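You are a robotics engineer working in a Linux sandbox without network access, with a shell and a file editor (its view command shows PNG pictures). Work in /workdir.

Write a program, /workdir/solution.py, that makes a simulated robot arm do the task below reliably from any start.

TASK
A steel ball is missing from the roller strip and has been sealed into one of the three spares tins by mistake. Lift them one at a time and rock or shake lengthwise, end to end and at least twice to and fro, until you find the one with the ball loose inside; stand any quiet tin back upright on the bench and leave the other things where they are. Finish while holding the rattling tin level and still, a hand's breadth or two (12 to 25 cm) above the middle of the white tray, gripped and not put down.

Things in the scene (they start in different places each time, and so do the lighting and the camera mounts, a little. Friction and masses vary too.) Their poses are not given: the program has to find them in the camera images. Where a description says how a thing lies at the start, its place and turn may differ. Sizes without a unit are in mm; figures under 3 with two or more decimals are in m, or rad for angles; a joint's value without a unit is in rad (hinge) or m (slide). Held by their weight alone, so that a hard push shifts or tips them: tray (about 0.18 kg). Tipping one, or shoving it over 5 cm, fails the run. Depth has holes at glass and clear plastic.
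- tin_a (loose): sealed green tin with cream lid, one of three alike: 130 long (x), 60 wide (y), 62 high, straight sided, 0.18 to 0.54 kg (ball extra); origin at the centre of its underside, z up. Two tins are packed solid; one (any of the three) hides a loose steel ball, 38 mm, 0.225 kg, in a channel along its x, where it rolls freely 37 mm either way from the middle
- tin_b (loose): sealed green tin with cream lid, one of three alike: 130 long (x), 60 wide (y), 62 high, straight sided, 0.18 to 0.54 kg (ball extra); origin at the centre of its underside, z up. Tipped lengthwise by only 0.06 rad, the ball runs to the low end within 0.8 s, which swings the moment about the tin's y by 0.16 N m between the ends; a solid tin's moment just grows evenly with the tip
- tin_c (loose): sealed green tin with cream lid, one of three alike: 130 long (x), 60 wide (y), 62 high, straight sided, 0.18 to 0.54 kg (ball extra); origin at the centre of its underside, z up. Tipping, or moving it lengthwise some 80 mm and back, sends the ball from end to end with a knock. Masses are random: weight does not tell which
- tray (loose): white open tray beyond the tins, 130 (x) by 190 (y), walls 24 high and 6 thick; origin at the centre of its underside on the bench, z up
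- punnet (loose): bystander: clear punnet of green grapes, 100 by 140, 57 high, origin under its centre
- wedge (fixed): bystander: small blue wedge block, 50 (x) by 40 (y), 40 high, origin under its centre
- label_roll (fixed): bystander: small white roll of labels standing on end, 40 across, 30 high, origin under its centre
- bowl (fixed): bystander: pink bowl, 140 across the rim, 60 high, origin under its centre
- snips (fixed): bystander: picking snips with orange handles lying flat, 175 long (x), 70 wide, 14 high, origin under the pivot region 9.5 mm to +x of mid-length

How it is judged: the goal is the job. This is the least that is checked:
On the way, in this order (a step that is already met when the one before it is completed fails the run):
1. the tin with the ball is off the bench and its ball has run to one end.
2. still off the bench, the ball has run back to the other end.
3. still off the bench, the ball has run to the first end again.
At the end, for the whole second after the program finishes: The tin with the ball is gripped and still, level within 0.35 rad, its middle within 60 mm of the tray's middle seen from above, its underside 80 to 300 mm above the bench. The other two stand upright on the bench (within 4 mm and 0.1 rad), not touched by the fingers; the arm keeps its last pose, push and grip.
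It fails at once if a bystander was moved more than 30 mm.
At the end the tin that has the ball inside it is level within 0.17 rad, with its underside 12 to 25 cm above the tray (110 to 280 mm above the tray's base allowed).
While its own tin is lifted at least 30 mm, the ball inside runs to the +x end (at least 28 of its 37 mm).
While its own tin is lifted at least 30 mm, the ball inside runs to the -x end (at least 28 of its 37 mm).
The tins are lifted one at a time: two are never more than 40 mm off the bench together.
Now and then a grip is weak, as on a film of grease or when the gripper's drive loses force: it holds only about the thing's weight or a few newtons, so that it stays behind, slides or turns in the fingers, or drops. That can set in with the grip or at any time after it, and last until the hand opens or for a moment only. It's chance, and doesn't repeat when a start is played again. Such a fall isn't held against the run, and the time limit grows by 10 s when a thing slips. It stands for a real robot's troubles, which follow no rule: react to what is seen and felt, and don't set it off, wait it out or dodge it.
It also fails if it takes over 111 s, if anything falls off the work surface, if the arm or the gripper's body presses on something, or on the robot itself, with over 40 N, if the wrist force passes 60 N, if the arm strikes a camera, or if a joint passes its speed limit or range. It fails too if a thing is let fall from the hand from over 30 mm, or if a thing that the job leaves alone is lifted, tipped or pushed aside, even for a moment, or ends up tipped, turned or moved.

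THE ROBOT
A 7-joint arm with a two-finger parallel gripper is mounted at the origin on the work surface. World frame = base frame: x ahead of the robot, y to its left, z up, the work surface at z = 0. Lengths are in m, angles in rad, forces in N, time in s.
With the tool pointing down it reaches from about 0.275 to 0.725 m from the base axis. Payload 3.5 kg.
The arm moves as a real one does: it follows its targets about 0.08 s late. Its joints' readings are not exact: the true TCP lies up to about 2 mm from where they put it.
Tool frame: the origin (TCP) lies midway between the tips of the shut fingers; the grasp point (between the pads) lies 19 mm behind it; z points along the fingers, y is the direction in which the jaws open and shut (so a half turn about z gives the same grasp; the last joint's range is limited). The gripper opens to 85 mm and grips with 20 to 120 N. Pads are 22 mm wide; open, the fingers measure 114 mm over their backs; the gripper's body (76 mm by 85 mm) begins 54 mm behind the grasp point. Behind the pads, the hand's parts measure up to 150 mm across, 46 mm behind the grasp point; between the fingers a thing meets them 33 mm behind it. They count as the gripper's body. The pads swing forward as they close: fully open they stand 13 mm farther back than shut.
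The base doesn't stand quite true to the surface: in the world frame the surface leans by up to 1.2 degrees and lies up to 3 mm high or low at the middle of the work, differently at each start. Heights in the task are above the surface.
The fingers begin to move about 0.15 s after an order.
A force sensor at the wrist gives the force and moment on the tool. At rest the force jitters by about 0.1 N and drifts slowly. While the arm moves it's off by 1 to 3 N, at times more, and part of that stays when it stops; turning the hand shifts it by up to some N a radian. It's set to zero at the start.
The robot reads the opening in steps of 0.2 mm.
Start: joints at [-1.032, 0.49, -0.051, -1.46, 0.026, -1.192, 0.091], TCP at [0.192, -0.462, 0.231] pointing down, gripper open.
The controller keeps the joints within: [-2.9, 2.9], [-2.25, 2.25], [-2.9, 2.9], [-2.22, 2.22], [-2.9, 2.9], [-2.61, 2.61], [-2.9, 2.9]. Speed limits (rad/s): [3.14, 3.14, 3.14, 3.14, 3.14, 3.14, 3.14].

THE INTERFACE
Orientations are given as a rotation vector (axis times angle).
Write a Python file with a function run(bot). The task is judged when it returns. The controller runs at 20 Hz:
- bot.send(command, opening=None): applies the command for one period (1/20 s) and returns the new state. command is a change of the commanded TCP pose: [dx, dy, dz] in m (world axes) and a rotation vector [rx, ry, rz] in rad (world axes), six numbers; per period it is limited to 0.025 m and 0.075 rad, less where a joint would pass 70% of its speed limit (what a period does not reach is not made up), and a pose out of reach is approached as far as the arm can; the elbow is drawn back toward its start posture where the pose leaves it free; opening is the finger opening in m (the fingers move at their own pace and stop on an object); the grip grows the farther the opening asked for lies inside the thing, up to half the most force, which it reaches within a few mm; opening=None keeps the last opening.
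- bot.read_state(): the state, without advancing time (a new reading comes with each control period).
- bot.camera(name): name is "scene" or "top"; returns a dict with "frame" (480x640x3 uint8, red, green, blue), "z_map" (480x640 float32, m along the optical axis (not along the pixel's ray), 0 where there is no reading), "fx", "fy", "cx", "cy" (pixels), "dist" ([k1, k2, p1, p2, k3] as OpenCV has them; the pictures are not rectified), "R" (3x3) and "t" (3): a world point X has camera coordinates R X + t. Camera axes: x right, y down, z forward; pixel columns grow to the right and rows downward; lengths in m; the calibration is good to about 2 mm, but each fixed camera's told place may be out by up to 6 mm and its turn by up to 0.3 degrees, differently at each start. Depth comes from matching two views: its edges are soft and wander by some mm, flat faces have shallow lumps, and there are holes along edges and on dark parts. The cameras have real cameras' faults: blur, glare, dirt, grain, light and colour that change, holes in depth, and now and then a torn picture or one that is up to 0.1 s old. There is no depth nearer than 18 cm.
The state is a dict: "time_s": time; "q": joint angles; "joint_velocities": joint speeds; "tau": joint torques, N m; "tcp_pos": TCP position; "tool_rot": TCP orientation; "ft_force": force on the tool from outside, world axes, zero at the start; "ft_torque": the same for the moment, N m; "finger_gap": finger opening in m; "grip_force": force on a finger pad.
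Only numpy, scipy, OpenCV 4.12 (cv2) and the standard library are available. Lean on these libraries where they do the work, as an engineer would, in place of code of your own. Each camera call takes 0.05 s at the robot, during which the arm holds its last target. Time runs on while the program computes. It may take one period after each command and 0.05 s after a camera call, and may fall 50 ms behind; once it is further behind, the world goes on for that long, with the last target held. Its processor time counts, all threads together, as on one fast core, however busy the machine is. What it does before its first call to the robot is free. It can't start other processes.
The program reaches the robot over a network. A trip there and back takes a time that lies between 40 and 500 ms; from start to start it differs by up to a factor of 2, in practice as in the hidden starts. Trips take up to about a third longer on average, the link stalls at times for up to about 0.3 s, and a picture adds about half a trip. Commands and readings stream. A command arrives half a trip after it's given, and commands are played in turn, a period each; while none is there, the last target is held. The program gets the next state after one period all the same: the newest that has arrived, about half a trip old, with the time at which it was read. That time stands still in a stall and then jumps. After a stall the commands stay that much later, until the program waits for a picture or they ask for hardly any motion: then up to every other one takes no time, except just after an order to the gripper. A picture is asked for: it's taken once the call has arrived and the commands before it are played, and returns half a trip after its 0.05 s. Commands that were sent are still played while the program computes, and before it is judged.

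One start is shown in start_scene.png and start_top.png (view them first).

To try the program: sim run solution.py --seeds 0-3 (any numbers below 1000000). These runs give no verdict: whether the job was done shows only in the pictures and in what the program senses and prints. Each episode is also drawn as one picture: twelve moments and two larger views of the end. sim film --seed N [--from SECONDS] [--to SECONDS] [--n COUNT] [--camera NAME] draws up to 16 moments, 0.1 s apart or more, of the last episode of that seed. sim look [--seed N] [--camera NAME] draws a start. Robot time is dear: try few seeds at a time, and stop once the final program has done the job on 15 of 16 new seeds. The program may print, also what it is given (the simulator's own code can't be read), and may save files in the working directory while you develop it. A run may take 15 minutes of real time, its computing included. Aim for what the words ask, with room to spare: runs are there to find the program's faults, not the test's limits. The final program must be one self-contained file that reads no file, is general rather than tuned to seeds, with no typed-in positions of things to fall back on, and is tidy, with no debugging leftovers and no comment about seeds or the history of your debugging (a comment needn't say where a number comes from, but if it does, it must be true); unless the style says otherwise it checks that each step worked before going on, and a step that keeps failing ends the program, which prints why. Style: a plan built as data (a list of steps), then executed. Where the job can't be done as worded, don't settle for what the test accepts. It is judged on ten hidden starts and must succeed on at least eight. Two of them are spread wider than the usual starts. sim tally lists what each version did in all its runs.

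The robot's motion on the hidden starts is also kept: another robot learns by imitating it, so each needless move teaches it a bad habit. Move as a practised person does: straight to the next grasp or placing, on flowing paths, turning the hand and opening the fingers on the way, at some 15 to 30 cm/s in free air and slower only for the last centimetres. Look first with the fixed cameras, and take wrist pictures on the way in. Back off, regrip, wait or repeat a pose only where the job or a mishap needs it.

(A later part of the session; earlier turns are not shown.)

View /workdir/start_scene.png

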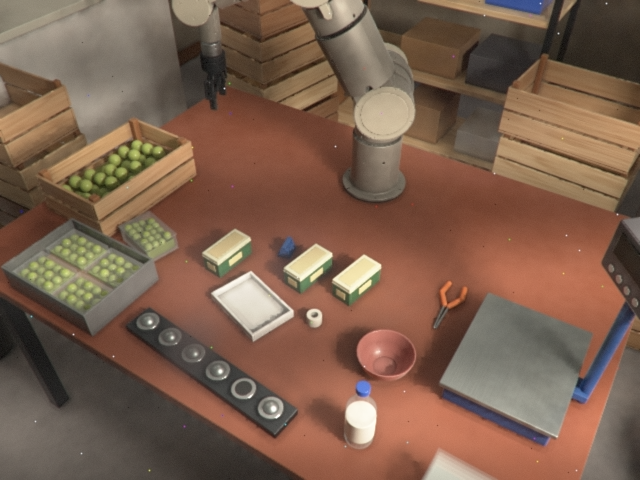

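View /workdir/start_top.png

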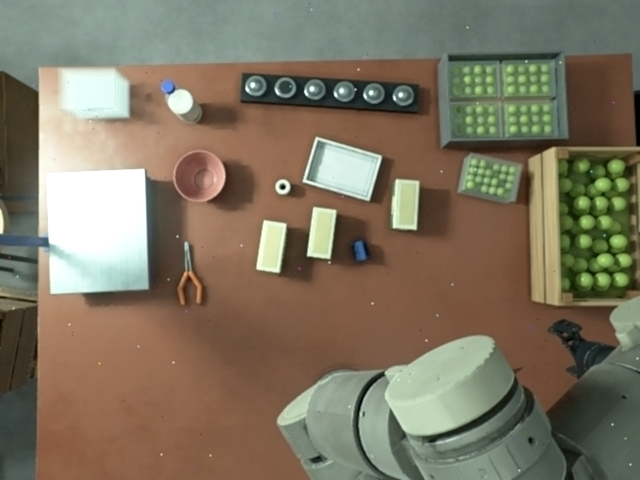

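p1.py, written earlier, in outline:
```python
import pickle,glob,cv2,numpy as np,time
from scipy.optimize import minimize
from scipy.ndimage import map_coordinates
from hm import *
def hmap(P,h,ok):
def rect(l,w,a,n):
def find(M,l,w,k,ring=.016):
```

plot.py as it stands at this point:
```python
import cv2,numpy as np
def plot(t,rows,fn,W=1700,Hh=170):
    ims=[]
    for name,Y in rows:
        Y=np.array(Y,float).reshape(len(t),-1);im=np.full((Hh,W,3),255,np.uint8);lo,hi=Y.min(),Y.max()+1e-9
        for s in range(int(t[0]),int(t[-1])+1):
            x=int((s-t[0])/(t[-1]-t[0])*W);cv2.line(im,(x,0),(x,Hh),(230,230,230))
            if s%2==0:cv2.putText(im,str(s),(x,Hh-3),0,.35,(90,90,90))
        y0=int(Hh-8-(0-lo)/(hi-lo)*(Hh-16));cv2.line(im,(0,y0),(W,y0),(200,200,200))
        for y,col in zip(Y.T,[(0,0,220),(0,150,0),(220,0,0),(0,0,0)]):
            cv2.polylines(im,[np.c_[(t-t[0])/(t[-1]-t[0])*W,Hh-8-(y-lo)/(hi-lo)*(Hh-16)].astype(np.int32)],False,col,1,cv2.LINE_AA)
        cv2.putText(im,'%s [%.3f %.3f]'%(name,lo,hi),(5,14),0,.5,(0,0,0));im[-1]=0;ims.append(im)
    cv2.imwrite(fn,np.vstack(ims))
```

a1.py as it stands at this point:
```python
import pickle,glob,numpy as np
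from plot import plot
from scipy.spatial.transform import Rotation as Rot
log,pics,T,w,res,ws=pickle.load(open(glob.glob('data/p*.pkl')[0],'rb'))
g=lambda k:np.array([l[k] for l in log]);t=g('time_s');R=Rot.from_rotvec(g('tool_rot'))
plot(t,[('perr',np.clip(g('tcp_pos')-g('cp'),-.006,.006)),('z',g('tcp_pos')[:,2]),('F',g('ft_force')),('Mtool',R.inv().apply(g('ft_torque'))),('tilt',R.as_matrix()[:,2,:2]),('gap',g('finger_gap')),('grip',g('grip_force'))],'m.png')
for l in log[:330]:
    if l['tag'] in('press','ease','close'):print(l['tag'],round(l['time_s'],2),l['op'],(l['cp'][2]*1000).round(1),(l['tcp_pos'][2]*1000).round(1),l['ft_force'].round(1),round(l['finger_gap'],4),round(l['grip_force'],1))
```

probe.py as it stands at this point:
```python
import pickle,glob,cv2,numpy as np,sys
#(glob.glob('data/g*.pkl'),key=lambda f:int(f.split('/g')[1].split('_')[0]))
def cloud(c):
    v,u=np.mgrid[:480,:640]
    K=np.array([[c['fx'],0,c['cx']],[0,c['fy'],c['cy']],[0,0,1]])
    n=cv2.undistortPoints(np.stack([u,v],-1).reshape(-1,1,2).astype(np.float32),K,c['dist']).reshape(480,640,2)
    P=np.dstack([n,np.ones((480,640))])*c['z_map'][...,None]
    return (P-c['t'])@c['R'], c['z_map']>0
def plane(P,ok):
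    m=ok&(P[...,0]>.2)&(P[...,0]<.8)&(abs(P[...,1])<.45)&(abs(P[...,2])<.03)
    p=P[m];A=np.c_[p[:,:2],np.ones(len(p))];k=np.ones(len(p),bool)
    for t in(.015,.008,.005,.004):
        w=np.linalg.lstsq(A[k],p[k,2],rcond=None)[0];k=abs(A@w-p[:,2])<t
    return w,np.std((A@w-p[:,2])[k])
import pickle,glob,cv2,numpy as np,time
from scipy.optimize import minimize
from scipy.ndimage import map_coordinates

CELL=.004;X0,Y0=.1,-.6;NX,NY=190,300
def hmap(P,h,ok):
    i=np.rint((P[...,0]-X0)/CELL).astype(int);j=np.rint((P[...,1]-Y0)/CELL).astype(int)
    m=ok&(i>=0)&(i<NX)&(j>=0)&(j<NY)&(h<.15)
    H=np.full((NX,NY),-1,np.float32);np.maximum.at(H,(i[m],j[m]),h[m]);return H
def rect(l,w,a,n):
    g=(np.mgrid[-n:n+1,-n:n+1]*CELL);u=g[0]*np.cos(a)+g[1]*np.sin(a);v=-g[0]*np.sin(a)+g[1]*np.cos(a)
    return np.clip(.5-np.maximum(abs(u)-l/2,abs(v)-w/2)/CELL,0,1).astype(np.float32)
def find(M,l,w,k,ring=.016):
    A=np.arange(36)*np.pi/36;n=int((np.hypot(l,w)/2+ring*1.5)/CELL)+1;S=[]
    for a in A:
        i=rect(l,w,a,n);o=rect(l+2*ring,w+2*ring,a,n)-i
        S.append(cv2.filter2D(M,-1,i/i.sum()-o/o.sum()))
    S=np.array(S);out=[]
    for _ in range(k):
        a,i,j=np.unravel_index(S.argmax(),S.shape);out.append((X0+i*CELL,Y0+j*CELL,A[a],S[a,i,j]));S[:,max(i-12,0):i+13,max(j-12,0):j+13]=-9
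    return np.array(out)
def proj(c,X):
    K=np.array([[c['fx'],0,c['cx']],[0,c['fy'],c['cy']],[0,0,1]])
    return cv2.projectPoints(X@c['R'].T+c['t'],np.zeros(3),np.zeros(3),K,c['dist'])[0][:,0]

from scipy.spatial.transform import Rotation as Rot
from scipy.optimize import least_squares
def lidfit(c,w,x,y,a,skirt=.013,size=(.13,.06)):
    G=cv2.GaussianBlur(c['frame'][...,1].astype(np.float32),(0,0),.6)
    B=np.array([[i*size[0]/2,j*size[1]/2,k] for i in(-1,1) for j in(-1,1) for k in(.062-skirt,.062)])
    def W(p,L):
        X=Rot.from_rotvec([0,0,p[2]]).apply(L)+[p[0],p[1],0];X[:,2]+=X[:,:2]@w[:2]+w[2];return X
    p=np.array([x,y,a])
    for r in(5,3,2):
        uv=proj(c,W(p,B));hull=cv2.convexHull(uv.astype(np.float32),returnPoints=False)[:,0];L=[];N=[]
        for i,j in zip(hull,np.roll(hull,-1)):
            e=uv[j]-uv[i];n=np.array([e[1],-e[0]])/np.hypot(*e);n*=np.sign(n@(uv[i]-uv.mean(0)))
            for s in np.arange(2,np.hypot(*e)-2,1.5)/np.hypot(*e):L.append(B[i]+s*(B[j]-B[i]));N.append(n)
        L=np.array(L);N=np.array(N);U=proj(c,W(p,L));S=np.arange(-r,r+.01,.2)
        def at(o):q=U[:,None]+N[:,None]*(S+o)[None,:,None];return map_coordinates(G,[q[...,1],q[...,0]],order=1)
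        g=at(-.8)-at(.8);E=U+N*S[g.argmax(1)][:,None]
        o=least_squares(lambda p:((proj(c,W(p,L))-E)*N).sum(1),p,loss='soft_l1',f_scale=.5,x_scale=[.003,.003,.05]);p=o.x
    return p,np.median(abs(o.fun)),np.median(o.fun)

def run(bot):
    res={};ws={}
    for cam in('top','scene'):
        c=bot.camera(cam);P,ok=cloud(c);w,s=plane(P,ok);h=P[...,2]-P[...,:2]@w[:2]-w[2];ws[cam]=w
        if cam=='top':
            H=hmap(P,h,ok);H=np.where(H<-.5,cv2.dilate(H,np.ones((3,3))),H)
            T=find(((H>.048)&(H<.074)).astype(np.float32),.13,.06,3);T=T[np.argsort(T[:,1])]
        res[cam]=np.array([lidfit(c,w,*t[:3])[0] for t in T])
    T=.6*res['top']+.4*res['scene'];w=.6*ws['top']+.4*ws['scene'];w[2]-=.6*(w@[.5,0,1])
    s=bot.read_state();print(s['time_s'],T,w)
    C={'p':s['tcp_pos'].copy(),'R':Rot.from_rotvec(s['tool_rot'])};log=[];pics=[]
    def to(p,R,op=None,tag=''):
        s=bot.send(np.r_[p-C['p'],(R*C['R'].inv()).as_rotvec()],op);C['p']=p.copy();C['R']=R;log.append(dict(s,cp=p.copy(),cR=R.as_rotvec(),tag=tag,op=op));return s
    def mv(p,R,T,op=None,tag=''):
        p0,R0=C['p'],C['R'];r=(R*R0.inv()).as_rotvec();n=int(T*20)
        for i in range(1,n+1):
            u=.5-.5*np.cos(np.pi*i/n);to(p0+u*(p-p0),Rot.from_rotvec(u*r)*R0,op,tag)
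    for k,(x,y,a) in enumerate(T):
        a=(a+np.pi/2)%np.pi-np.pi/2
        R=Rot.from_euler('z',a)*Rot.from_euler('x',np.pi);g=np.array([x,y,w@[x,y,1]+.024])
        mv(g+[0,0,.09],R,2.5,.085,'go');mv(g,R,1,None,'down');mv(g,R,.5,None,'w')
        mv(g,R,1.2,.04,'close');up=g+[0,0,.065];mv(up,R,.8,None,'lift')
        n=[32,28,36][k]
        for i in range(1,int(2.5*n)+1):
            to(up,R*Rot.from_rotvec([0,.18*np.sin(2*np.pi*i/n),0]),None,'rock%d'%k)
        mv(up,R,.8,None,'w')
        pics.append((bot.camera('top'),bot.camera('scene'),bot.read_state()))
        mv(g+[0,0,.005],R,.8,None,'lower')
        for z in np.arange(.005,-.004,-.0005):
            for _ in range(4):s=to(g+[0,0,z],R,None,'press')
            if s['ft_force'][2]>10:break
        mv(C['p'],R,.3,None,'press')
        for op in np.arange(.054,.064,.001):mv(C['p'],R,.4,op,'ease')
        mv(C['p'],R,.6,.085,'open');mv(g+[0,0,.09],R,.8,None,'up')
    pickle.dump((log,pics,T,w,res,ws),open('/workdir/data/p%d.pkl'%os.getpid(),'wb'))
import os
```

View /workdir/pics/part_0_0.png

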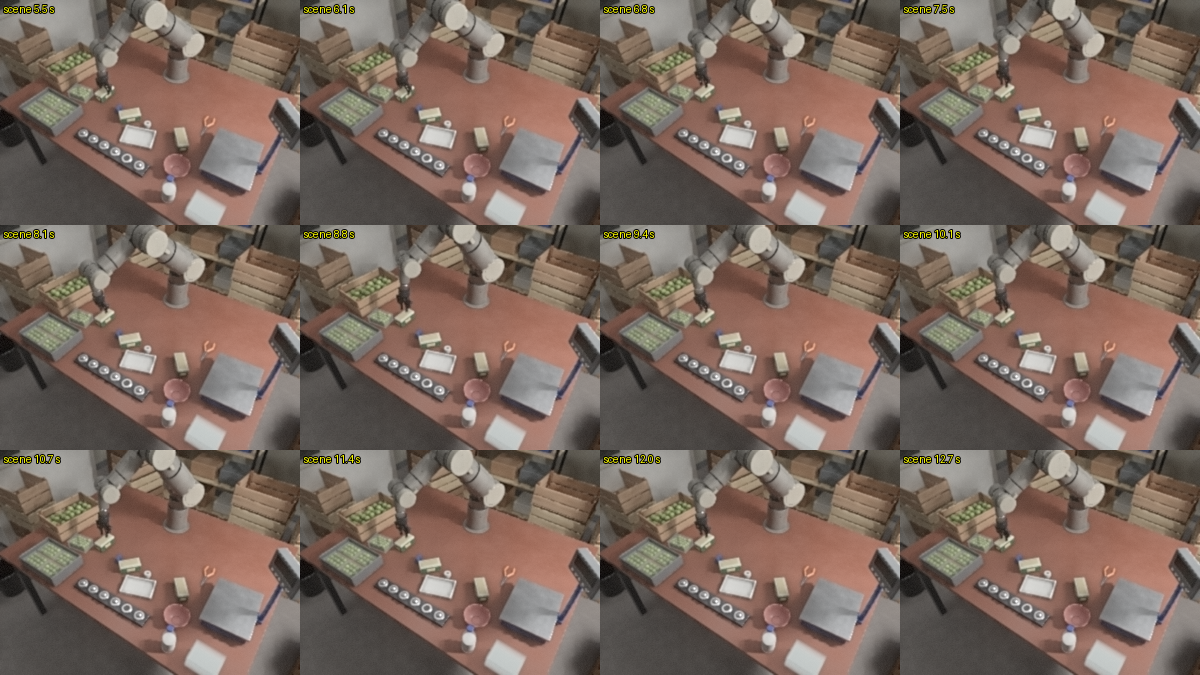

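```bash
cd /workdir; cat > a3.py <<'E'
exec(open('a1.py').read().split('plot(t')[0])
import cv2
M=R.inv().apply(g('ft_torque'));F=R.inv().apply(g('ft_force'));th=-R.as_matrix()[:,2,0]
rows=[];out=[]
for k in range(3):
    i=np.where(g('tag')=='rock%d'%k)[0];i=np.arange(i[0]-8,i[-1]+30);tk=t[i];a=th[i]
    x=v=0;X=[];Fr=[];ts=np.arange(tk[0],tk[-1]+.01,.005)
    for aa in np.interp(ts,tk,a):
        v+=7*aa*.005;x+=v*.005;fr=1
        if abs(x)>=.037:x=np.sign(x)*.037;v=0;fr=0
        X.append(x);Fr.append(fr*aa*7)
    X=np.interp(tk,ts,X);Fr=np.interp(tk,ts,Fr);b=-2.2*X-.225*.22*Fr
    A=np.c_[np.ones(len(i)),a,b];s=slice(16,-32);c=np.linalg.lstsq(A[s],M[i,1][s],rcond=None)[0];print(c)
    c0=np.linalg.lstsq(A[s,:2],M[i,1][s],rcond=None)[0];cb=np.linalg.lstsq(A[s,:2],b[s],rcond=None)[0]
    out.append(np.c_[np.clip(M[i,1]-A[:,:2]@c0,-.2,.2),b-A[:,:2]@cb,a,M[i,0],F[i,2]])
o=np.vstack(out);plot(np.arange(len(o))*.05,[('res',o[:,:2]),('th',o[:,2]),('Mx',o[:,3]),('Fz',o[:,4])],'m.png',Hh=260)
E
python3 a3.py
```

View /workdir/m.png

```text
[-0.01848994  1.92044482  0.09460064]
[-0.01606757  2.13112051 -0.07792363]
[0.03406897 2.41571867 0.09107774]
```

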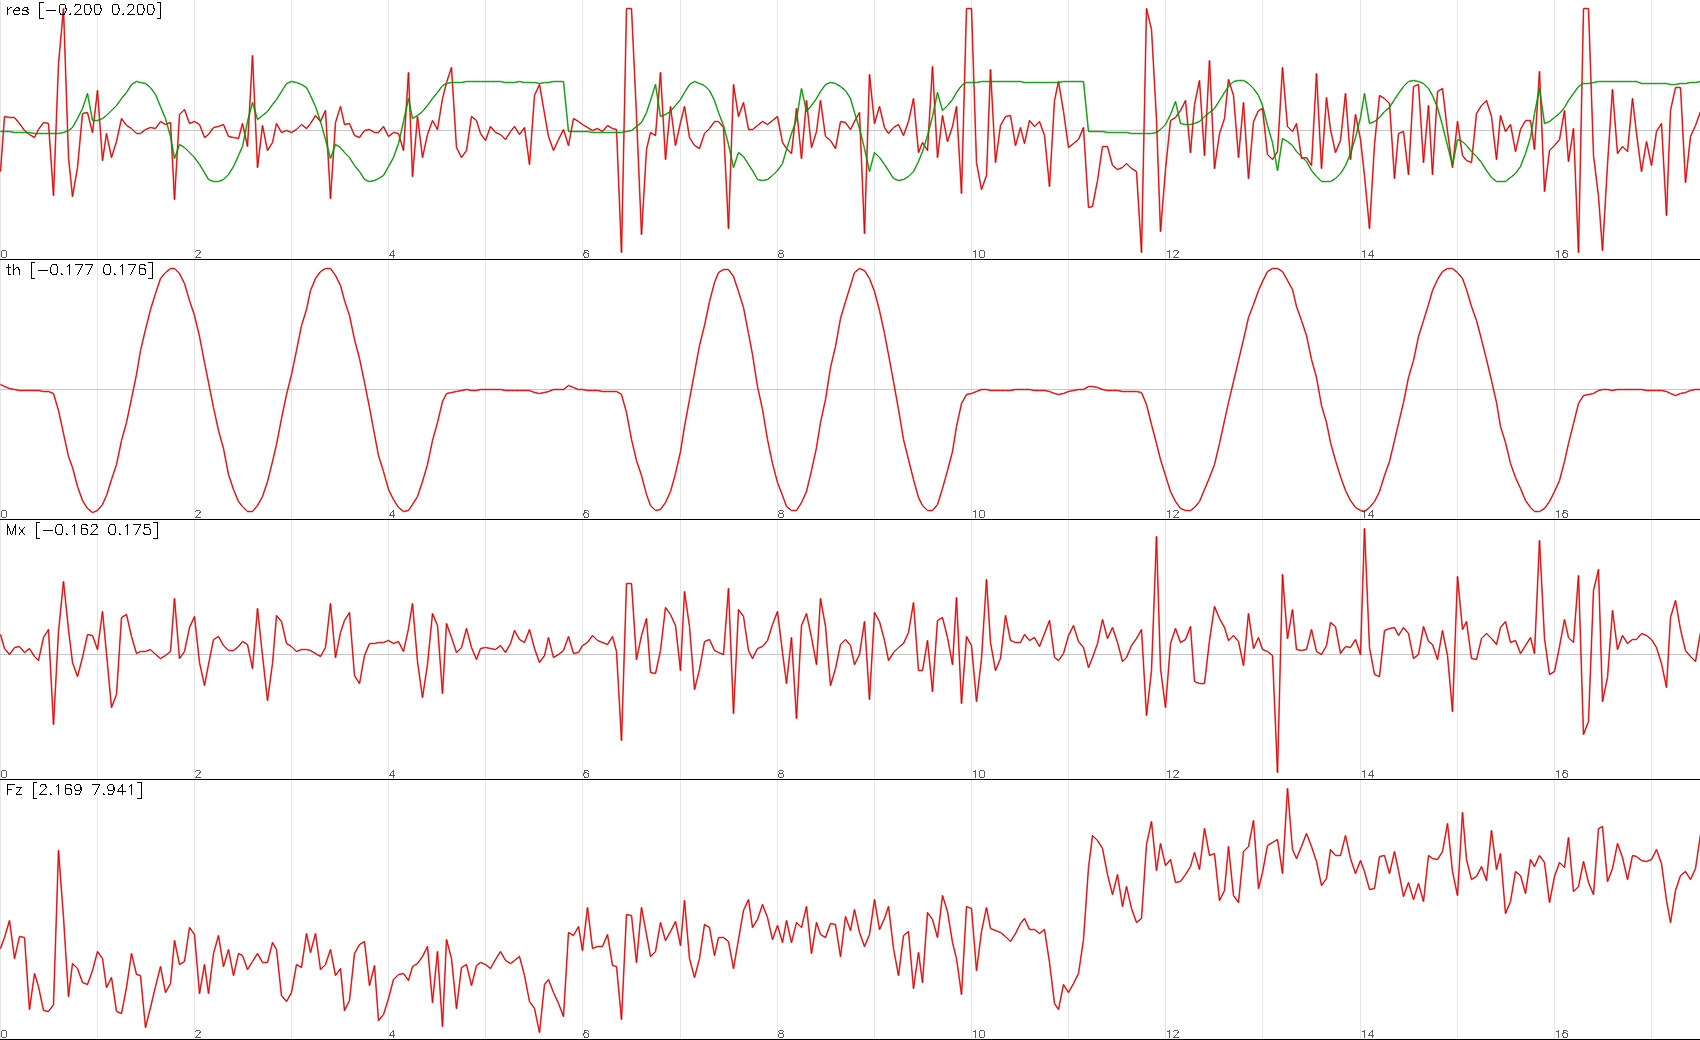

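```bash
cd /workdir; cat > p3.py <<'E'
import pickle,glob,cv2,numpy as np,time,itertools
from scipy.spatial.transform import Rotation as Rot
from scipy.optimize import differential_evolution
from p1 import proj
def edges(c,p,R):
    out=[]
    for ch,z0,z1 in((0,.049,.062),(1,0,.049)):
        B=np.array(list(itertools.product((-.065,.065),(-.03,.03),(z0,z1))));uv=proj(c,R.apply(B)+p)
        hull=cv2.convexHull(uv.astype(np.float32),returnPoints=False)[:,0]
        for i,j in zip(hull,np.roll(hull,-1)):
            if ch==1 and B[i,2]>0 and B[j,2]>0:continue
            e=uv[j]-uv[i];L=np.hypot(*e);n=np.array([e[1],-e[0]])/L;n*=np.sign(n@(uv[i]-uv.mean(0)))
            for s in np.arange(1.5,L-1,1.5)/L:out.append(np.r_[B[i]+s*(B[j]-B[i]),n,ch])
    return np.array(out)
def fit(c,p,R):
    f=cv2.GaussianBlur(c['frame'].astype(np.float32),(0,0),.7)
    I=[np.log(f[...,1]+15),2.5*np.log((f[...,1]+15)/(f[...,0]+15))]
    E=edges(c,p,R);piv=np.array([0,0,.047])
    def pts(x):
        r=Rot.from_rotvec(np.c_[0*x[3],x[3],0*x[3]]).as_matrix()
        return ((E[:,:3]-piv)@r.transpose(0,2,1)+piv+x[:3].T[:,None])@R.as_matrix().T+p
    def cost(x):
        x=x.reshape(4,-1);X=pts(x);uv=proj(c,X.reshape(-1,3)).reshape(len(X),-1,2)
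        g=[cv2.remap(i,(uv-E[:,3:5]).astype(np.float32),None,1)-cv2.remap(i,(uv+E[:,3:5]).astype(np.float32),None,1) for i in I]
        g=np.where(E[:,5]==0,*g);return -np.tanh(g/.6).mean(1)+.005*((x[0]/.003)**2+(x[1]/.004)**2)
    o=differential_evolution(cost,[(-.015,.015),(-.012,.012),(-.035,.008),(-.6,.6)],vectorized=True,updating='deferred',polish=False,seed=0,popsize=20,maxiter=30,tol=.002)
    return o.x,o.fun,proj(c,pts(o.x[:,None])[0])
if __name__=='__main__':
  log,pics,T,w,res,ws=pickle.load(open(glob.glob('data/p*.pkl')[0],'rb'));ims=[]
  for k,(tp,sc,s) in enumerate(pics):
    x,y,a=res['scene'][k];p=np.array([x,y,ws['scene']@[x,y,1]+.065]);a=(T[k,2]+np.pi/2)%np.pi-np.pi/2
    t=time.time();r=fit(sc,p,Rot.from_euler('z',a));print(r[:2],time.time()-t)
    u,v=proj(sc,s['tcp_pos'][None])[0].astype(int);im=cv2.resize(sc['frame'][v-40:v+40,u-40:u+40,::-1],None,fx=6,fy=6,interpolation=cv2.INTER_CUBIC)
    for q in (r[2]-[u-40,v-40]+.5)*6:cv2.circle(im,tuple(q.astype(int)),1,(255,0,0),-1)
    ims.append(im)
  cv2.imwrite('m2.png',np.hstack(ims))
E
python3 p3.py
```

View /workdir/m2.png

```text
(array([-0.00113573,  0.00196583, -0.00152145,  0.02126621]), np.float64(-0.50683893378709)) 0.2994263172149658
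(array([-0.00098844,  0.00390122, -0.00143832,  0.02007212]), np.float64(-0.4184659270211885)) 0.23296618461608887
(array([-0.00142767,  0.00225089, -0.0139329 , -0.36922018]), np.float64(-0.5469188846419812)) 0.48053407669067383
```

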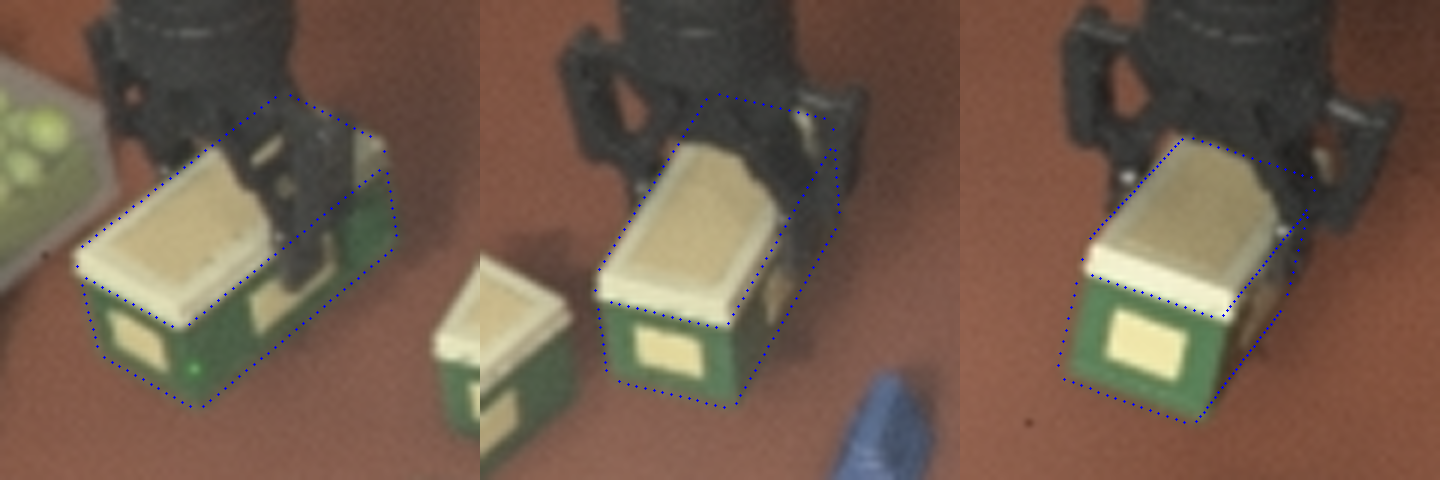

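```bash
cd /workdir; cat > a4.py <<'E'
exec(open('a1.py').read().split('plot(t')[0])
M=R.inv().apply(g('ft_torque'))
for l,m in zip(log,M):
    if 46<l['time_s']<48.3 or 53<l['time_s']<55:print(l['tag'],round(l['time_s'],2),(l['tcp_pos'][2]*1000).round(1),l['ft_force'].round(1),m.round(2),round(l['finger_gap'],4),round(l['grip_force'],1))
E
python3 a4.py
```

```text
close 46.04 22.0 [0.6 1.6 0.4] [ 0.01  0.   -0.02] 0.0851 0.0
close 46.08 22.0 [0.3 1.8 0.2] [ 0.01  0.01 -0.03] 0.0851 0.0
close 46.14 22.2 [0.4 1.9 0.1] [ 0.01 -0.   -0.03] 0.0851 0.0
close 46.18 22.3 [0.4 1.6 0.1] [ 0.01  0.01 -0.03] 0.0851 0.0
close 46.24 22.4 [0.4 1.7 0.3] [ 0.01  0.01 -0.03] 0.0784 0.0
close 46.29 22.5 [0.4 1.7 0.3] [ 0.01  0.01 -0.03] 0.0717 0.0
close 46.33 22.6 [ 0.8 -0.3  2. ] [-0.42  0.03 -0.03] 0.0657 0.9
close 46.39 23.2 [-2.7  0.4 -2.8] [-0.25 -0.54 -0.02] 0.0593 66.6
close 46.43 23.0 [-2.6  4.7 33.9] [ 0.5  -0.05 -0.03] 0.0593 71.0
close 46.48 23.0 [0.5 2.6 4.4] [-0.05 -0.09 -0.05] 0.0593 67.6
close 46.54 23.0 [0.3 1.3 7.8] [ 0.16 -0.04 -0.04] 0.0593 67.9
close 46.59 23.0 [-0.1  0.9  5.6] [ 0.09 -0.13 -0.06] 0.0593 67.9
close 46.63 23.0 [-0.4  1.4  6.5] [ 0.17 -0.18 -0.07] 0.0593 67.9
close 46.68 23.0 [-0.1  1.4  7.3] [ 0.18 -0.13 -0.06] 0.0593 67.8
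close 46.73 23.0 [-0.2  1.2  7.2] [ 0.19 -0.13 -0.06] 0.0593 67.9
close 46.79 23.0 [0.3 1.5 5.6] [ 0.17 -0.05 -0.07] 0.0593 67.9
close 46.83 23.0 [0.6 1.4 5.3] [ 0.16 -0.02 -0.06] 0.0593 67.9
close 46.88 23.0 [0.6 1.5 5.4] [ 0.17  0.   -0.07] 0.0593 67.9
close 46.92 23.0 [0.6 1.6 5.4] [ 0.18  0.01 -0.07] 0.0593 67.9
close 46.98 23.0 [0.6 1.6 5.3] [ 0.18  0.02 -0.06] 0.0593 67.9
close 47.03 23.0 [0.7 1.7 5.2] [ 0.18  0.03 -0.07] 0.0593 67.9
close 47.09 23.0 [1.  1.6 5.3] [ 0.19  0.05 -0.06] 0.0593 67.9
lift 47.14 23.0 [0.9 1.8 5.5] [ 0.21  0.07 -0.08] 0.0593 67.9
lift 47.18 23.0 [1.  1.6 5.6] [ 0.22  0.08 -0.07] 0.0593 67.9
lift 47.24 23.0 [0.9 1.7 5.9] [ 0.23  0.05 -0.07] 0.0593 67.9
lift 47.27 23.0 [0.7 1.6 5.6] [ 0.19  0.04 -0.07] 0.0593 67.9
lift 47.33 23.0 [1.7 1.6 1.7] [ 0.09  0.19 -0.06] 0.0593 67.7
lift 47.38 23.1 [ 1.   1.6 -6.6] [ 0.06  0.09 -0.02] 0.0593 66.7
lift 47.44 25.0 [ 0.1  1.2 -7.2] [ 0.02 -0.1  -0.03] 0.0593 66.6
lift 47.48 27.9 [ 1.1  1.4 -7.2] [ 0.05 -0.04 -0.03] 0.0593 66.6
lift 47.53 32.6 [ 1.1  1.8 -6.1] [-0.02 -0.08 -0.02] 0.0593 66.6
lift 47.59 39.3 [ 0.   0.8 -6.8] [-0.   -0.08 -0.03] 0.0593 66.6
lift 47.63 45.0 [-0.1  1.  -6.7] [ 0.01 -0.04 -0.03] 0.0593 66.6
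lift 47.69 53.3 [-0.1  2.4 -6.5] [ 0.05  0.01 -0.02] 0.0593 66.6
lift 47.73 59.0 [-0.4  3.2 -5.9] [ 0.02  0.01 -0.03] 0.0593 66.6
lift 47.78 65.6 [-0.1  3.4 -5.4] [ 0.04 -0.03 -0.03] 0.0593 66.6
lift 47.83 70.6 [ 0.3  1.7 -5.9] [ 0.02 -0.03 -0.03] 0.0593 66.5
lift 47.89 77.7 [ 0.1  1.9 -5.1] [-0.01 -0.03 -0.03] 0.0593 66.5
rock2 47.93 81.3 [ 0.8  1.2 -5.6] [-0.   -0.03 -0.03] 0.0593 66.5
rock2 47.98 84.7 [ 0.7  1.4 -5.1] [ 0.01 -0.03 -0.04] 0.0593 66.5
rock2 48.02 86.7 [ 0.8  1.7 -4.8] [ 0.02 -0.04 -0.03] 0.0593 66.5
rock2 48.08 88.0 [-0.2  1.  -4.9] [ 0.03 -0.24 -0.04] 0.0593 66.5
rock2 48.13 87.7 [ 3.3  0.6 -6.5] [-0.08  0.18 -0.03] 0.0593 66.5
rock2 48.18 87.6 [ 3.1  1.7 -7. ] [-0.02  0.08 -0.02] 0.0593 66.5
rock2 48.23 87.7 [ 1.   3.  -5.9] [ 0.16 -0.13 -0.03] 0.0593 66.5
rock2 48.28 87.5 [-0.2  0.8 -6.7] [-0.02 -0.37 -0.03] 0.0593 66.5
w 53.04 87.2 [ 0.5  2.2 -6.3] [ 0.03  0.01 -0.02] 0.059 66.0
w 53.08 87.3 [ 0.4  1.9 -5.8] [ 0.02 -0.   -0.02] 0.059 66.0
w 53.14 87.1 [ 0.3  2.  -6.3] [ 0.02  0.09 -0.02] 0.059 66.0
w 53.18 87.1 [ 0.4  1.5 -6.3] [ 0.02  0.03 -0.03] 0.059 66.0
lower 53.76 87.5 [-0.2  2.2 -6.2] [ 0.03 -0.03 -0.03] 0.059 66.0
lower 53.8 87.6 [ 0.3  1.8 -6.2] [ 0.03  0.01 -0.03] 0.059 66.0
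lower 53.85 87.7 [ 0.5  1.8 -6.3] [ 0.02 -0.03 -0.03] 0.059 66.0
lower 53.9 87.7 [ 0.3  1.6 -6.5] [ 0.01  0.03 -0.03] 0.059 66.0
lower 53.95 87.7 [ 0.1  1.4 -6.2] [-0.01  0.04 -0.03] 0.059 66.0
lower 54.0 87.6 [-0.3  1.2 -5.3] [-0.05 -0.11 -0.03] 0.059 66.0
lower 54.05 86.5 [ 0.4  2.5 -4.7] [ 0.05  0.05 -0.02] 0.059 66.0
lower 54.1 83.3 [ 0.6  0.7 -5.5] [ 0.08  0.09 -0.02] 0.059 66.0
lower 54.16 77.2 [-0.1  1.2 -5.9] [ 0.03  0.09 -0.03] 0.059 66.1
lower 54.19 73.0 [ 0.2  1.6 -6. ] [ 0.01 -0.06 -0.02] 0.059 66.0
lower 54.25 65.5 [-1.   3.  -5.8] [-0.    0.02 -0.02] 0.059 66.0
lower 54.31 58.0 [ 0.4  1.1 -6. ] [-0.01  0.04 -0.03] 0.059 66.0
lower 54.36 51.9 [ 1.1  1.6 -6.8] [ 0.03  0.07 -0.03] 0.059 66.0
lower 54.39 47.9 [ 0.9  1.1 -6.5] [ 0.01  0.01 -0.03] 0.059 66.0
lower 54.46 41.0 [ 2.7  1.8 -2.2] [-0.02  0.15 -0.03] 0.059 66.0
lower 54.5 37.4 [ 2.   1.8 -2. ] [ 0.02  0.05 -0.03] 0.059 64.8
press 54.55 33.2 [ 0.8  1.7 -3.5] [ 0.11 -0.01 -0.03] 0.059 65.0
press 54.6 29.9 [-0.1  1.4 -4.2] [ 0.09 -0.08 -0.02] 0.059 65.0
press 54.66 28.7 [-2.9  1.6 10.4] [ 0.21 -0.65 -0.03] 0.059 68.3
press 54.71 28.6 [-2.7  1.9 12.6] [ 0.31 -0.61 -0.03] 0.059 68.9
press 54.75 28.5 [-2.   2.2  9.1] [ 0.33 -0.5  -0.03] 0.059 68.8
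press 54.81 28.5 [-2.3  1.8  9.7] [ 0.28 -0.56 -0.03] 0.059 68.7
press 54.85 28.5 [-2.5  2.1 10. ] [ 0.3  -0.6  -0.03] 0.059 68.7
press 54.91 28.5 [-2.3  2.   9.9] [ 0.33 -0.59 -0.03] 0.059 68.7
press 54.95 28.5 [-2.5  2.3  9.7] [ 0.35 -0.59 -0.04] 0.059 68.7
```

```bash
cd /workdir; python3 - <<'E'
s=open('probe.py').read()
a=s.index("        n=[32,28,36][k]");b=s.index("    pickle.dump((log")
s=s[:a]+'''        pics.append((None,bot.camera('scene'),bot.read_state()))
        for i,A in enumerate([.1,-.1,.1,-.1,.1]):
            Rk=R*Rot.from_rotvec([0,A,0]);mv(up,Rk,.6,None,'rock%d'%k);mv(up,Rk,.6,None,'rock%d'%k)
        mv(up,R,.4,None,'w');mv(up,R,.3,None,'w')
        pics.append((None,bot.camera('scene'),bot.read_state()))
        pickle.dump((log,pics,T,w,res,ws),open('/workdir/data/q%d.pkl'%os.getpid(),'wb'))
        mv(g+[0,0,.025],R,.6,None,'lower')
        for z in np.arange(.025,-.003,-.0005):
            s=to(g+[0,0,z],R,None,'press')
            if s['ft_force'][2]>5:break
        print(k,'contact',s['tcp_pos'][2]-g[2])
        mv(C['p'],R,.5,.085,'open');mv(g+[0,0,.09],R,.8,None,'up')
'''+s[b:].replace('data/p','data/q')
open('probe2.py','w').write(s)
E
sim run probe2.py --seeds 0-1
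cat > a5.py <<'E'
import pickle,glob,numpy as np,cv2
from plot import plot
from p3 import *
rows=[];tt=0
for f in sorted(glob.glob('data/q*.pkl')):
    log,pics,T,w,res,ws=pickle.load(open(f,'rb'))
    g=lambda k:np.array([l[k] for l in log]);t=g('time_s');R=Rot.from_rotvec(g('tool_rot'))
    M=R.inv().apply(g('ft_torque'));F=R.inv().apply(g('ft_force'));th=-R.as_matrix()[:,2,0]
    m=np.array([l['tag'][:4] in('rock','w') for l in log]);W=np.median(F[m,2])
    plot(np.arange(m.sum())*.05,[('My',M[m,1]),('My-1.8th',np.clip((M[:,1]-1.8*th)[m],-.25,.25)),('th',th[m]),('Fz',F[m,2])],'t.png',Hh=150);rows.append(cv2.imread('t.png'))
    for k,(tp,sc,s) in enumerate(pics):
        x,y,a=res['scene'][k//2];p=np.array([x,y,ws['scene']@[x,y,1]+.065]);a=(T[k//2,2]+np.pi/2)%np.pi-np.pi/2
        r=fit(sc,p,Rot.from_euler('z',a));print(k//2,r[0].round(4),round(r[1],2))
cv2.imwrite('m.png',np.vstack(rows))
E
python3 a5.py
```

View /workdir/m.png

```text
seed 0: ran (56.04 s, 0.09 s of it while the program computed)
  peaks (forces smoothed over 0.04 s; joint_speed as a share of its limit): {'wrist_N': 30.24, 'joint_speed': 0.33}
  printed:
    0.5333 [[ 0.49826599 -0.2836732  -0.03722454]
     [ 0.57451501 -0.00443367  2.42403416]
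     [ 0.55433616  0.35684322  0.70893189]] [-0.00069182  0.01433328  0.00265936]
    0 contact 0.004569140265266492
    1 contact 0.004469428888147831
    2 contact 0.004515250765698295
seed 1: ran (56.05 s, 0.47 s of it while the program computed)
  peaks (forces smoothed over 0.04 s; joint_speed as a share of its limit): {'wrist_N': 29.21, 'joint_speed': 0.32}
  printed:
    0.8917 [[ 0.62807097 -0.18699694 -0.03817853]
     [ 0.52662588 -0.09163223  0.26473939]
     [ 0.48388029  0.29445249  0.13412525]] [-0.01556018  0.00333924  0.00495226]
    0 contact 0.0007055973742112198
    1 contact 0.000738275865106941
    2 contact 0.0006777384571429179
seed 0 drawn, picture: /workdir/pics/film_16_0.png
seed 1 drawn, picture: /workdir/pics/film_16_1.png
2 run
0 [-0.0001 -0.0003 -0.0035 -0.0308] -0.49
0 [ 0.0001 -0.0003 -0.0036 -0.0191] -0.51
1 [ 0.0006 -0.0008 -0.0029  0.0089] -0.48
1 [ 0.0012 -0.0005 -0.001   0.0108] -0.49
2 [-0.0013  0.0025 -0.0132 -0.0082] -0.45
2 [-0.0001  0.0023 -0.0107  0.0076] -0.43
0 [-0.0002  0.0016 -0.0019  0.0163] -0.51
0 [-0.0005  0.0025 -0.0017  0.0225] -0.51
1 [-0.001   0.003  -0.003   0.0174] -0.43
1 [-0.0008  0.0035 -0.0023  0.0252] -0.43
2 [-0.0006  0.0047 -0.0027  0.0126] -0.48
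2 [-0.001   0.0042 -0.004   0.008 ] -0.49
```

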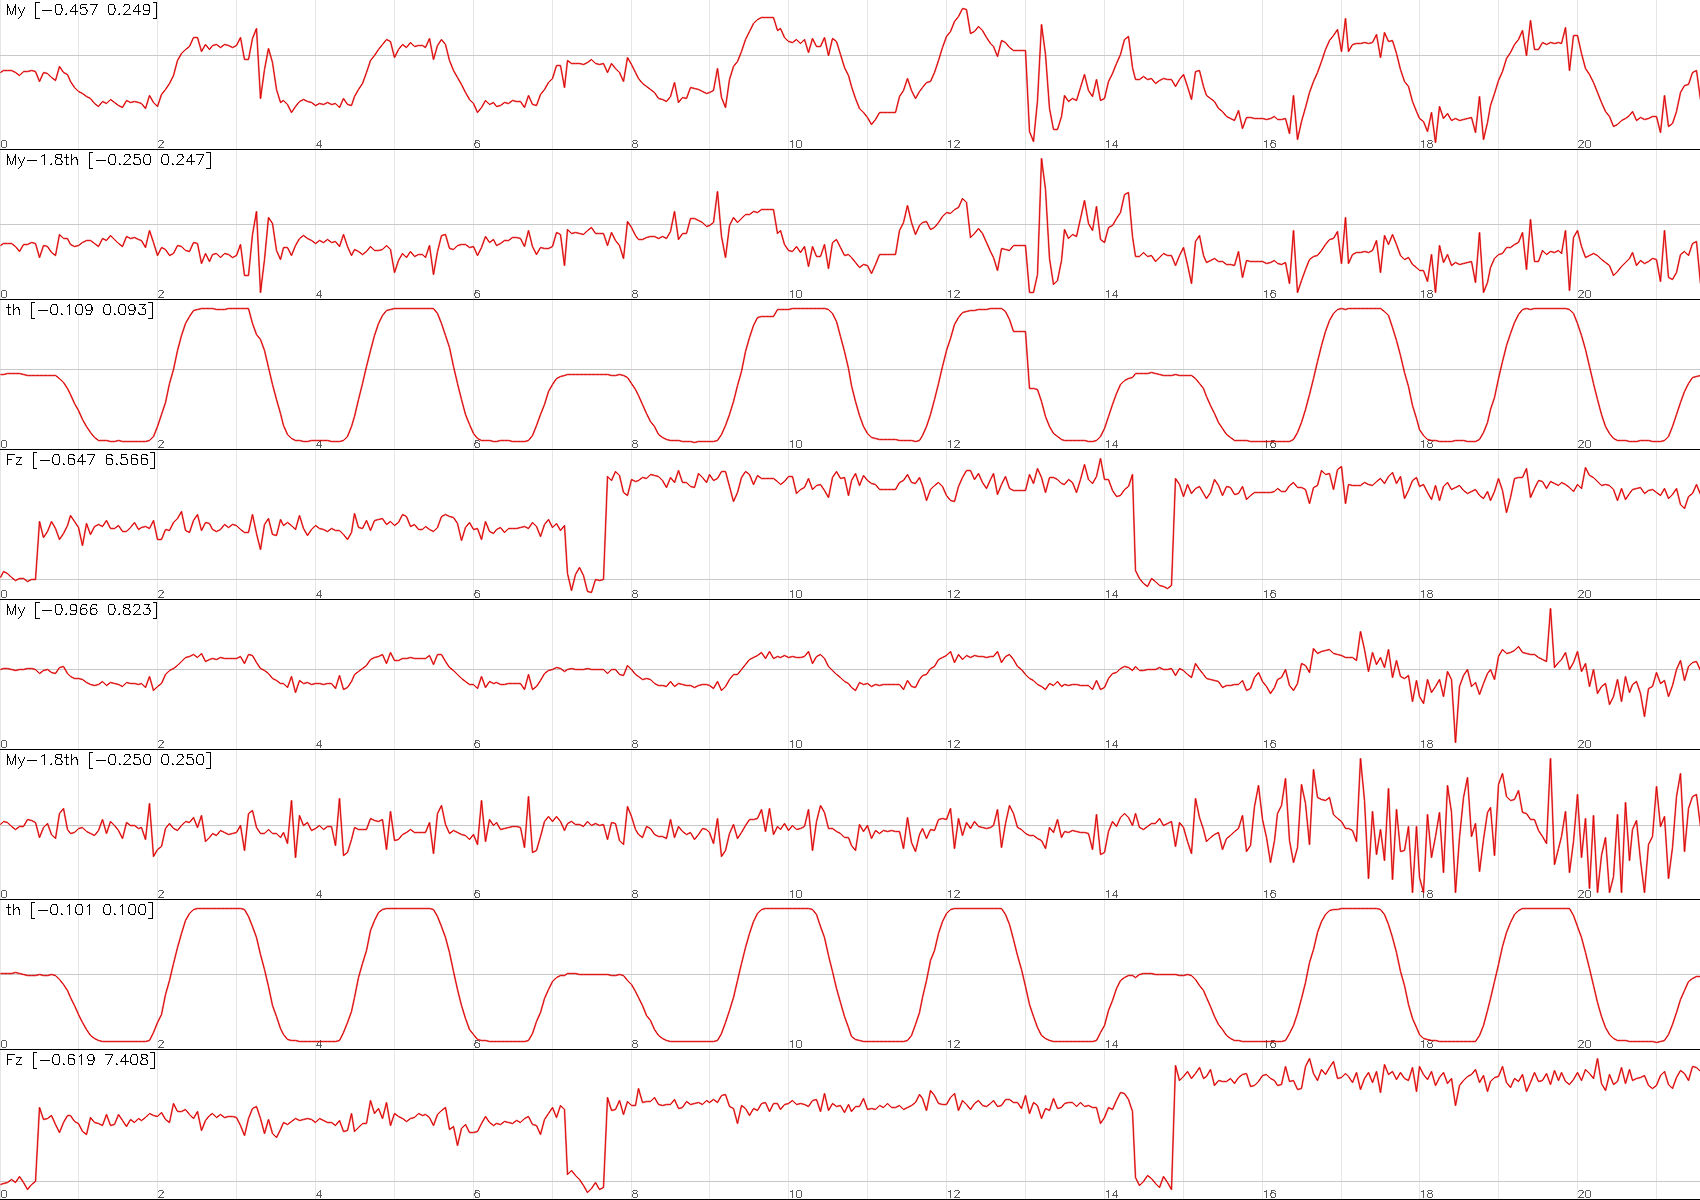

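```bash
cd /workdir; cat > a6.py <<'E'
import pickle,glob,numpy as np,cv2
from plot import plot
from p3 import *
rows=[];ims=[]
for f in sorted(glob.glob('data/q*.pkl')):
    log,pics,T,w,res,ws=pickle.load(open(f,'rb'))
    g=lambda k:np.array([l[k] for l in log]);t=g('time_s');R=Rot.from_rotvec(g('tool_rot'))
    print(log[0]['tcp_pos'],log[0]['q'],log[0]['tool_rot'])
    plot(t,[('perr',np.clip(g('tcp_pos')-g('cp'),-.008,.008)),('rerr',np.clip((R*Rot.from_rotvec(g('cR')).inv()).as_rotvec(),-.02,.02)),('dt',np.gradient(t).clip(0,.2))],'t.png',Hh=150);rows.append(cv2.imread('t.png'))
    for k in(1,3,5):
        sc,s=pics[k][1:]
        x,y,a=res['scene'][k//2];p=np.array([x,y,ws['scene']@[x,y,1]+.065]);a=(T[k//2,2]+np.pi/2)%np.pi-np.pi/2
        r=fit(sc,p,Rot.from_euler('z',a))
        u,v=proj(sc,s['tcp_pos'][None])[0].astype(int);im=cv2.resize(sc['frame'][v-40:v+40,u-40:u+40,::-1],None,fx=6,fy=6,interpolation=cv2.INTER_CUBIC)
        for q in (r[2]-[u-40,v-40]+.5)*6:cv2.circle(im,tuple(q.astype(int)),1,(255,0,0),-1)
        ims.append(im)
    for k in range(3):
        i=np.where(g('tag')=='rock%d'%k)[0];i=np.arange(i[0],i[-1]+14);tk=t[i];a=-R.as_matrix()[i,2,0];M=R.inv().apply(g('ft_torque'))[i,1]
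        for acc in(5,7,9.8):
            x=v=0;X=[];Fr=[];ts=np.arange(tk[0],tk[-1]+.01,.005)
            for aa in np.interp(ts,tk,a):
                v+=acc*aa*.005;x+=v*.005;fr=1
                if abs(x)>=.037:x=np.sign(x)*.037;v=0;fr=0
                X.append(x);Fr.append(fr*aa*acc)
            X=np.interp(tk,ts,X);b=-2.2*X
            A=np.c_[np.ones(len(i)),a,b];s=slice(20,None);c=np.linalg.lstsq(A[s],M[s],rcond=None)[0];print(k,acc,c.round(2),np.std(A[s]@c-M[s]).round(3))
cv2.imwrite('m.png',np.vstack(rows));cv2.imwrite('m2.png',np.vstack([np.hstack(ims[:3]),np.hstack(ims[3:])]))
E
python3 a6.py
```

View /workdir/m.png

View /workdir/m2.png

```text
[ 0.19258662 -0.46049504  0.22721646] [-1.03150665  0.49758455 -0.04896796 -1.46023808  0.02671689 -1.19231235
  0.09109928] [-2.61005963  1.73946788  0.00989931]
0 5 [-0.09  1.59  0.03] 0.039
0 7 [-0.09  1.6   0.04] 0.039
0 9.8 [-0.09  1.61  0.05] 0.039
1 5 [-0.05  2.06  0.98] 0.066
1 7 [-0.05  2.16  1.02] 0.066
1 9.8 [-0.05  2.25  1.06] 0.067
2 5 [-0.12  2.17  0.08] 0.048
2 7 [-0.12  2.18  0.1 ] 0.048
2 9.8 [-0.12  2.2   0.13] 0.048
[ 0.19288458 -0.46138315  0.23107249] [-1.03175352  0.48989757 -0.04910437 -1.46010523  0.02668907 -1.19230589
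  0.09109498] [-2.61264141e+00  1.74183481e+00 -1.12120923e-03]
0 5 [-0.02  1.85  0.06] 0.045
0 7 [-0.02  1.86  0.09] 0.045
0 9.8 [-0.02  1.88  0.12] 0.045
1 5 [-0.02  2.03  0.05] 0.036
1 7 [-0.02  2.04  0.06] 0.036
1 9.8 [-0.02  2.06  0.08] 0.036
2 5 [-0.02  2.49  0.7 ] 0.147
2 7 [-0.02  2.6   0.79] 0.146
2 9.8 [-0.02  2.7   0.86] 0.145
```

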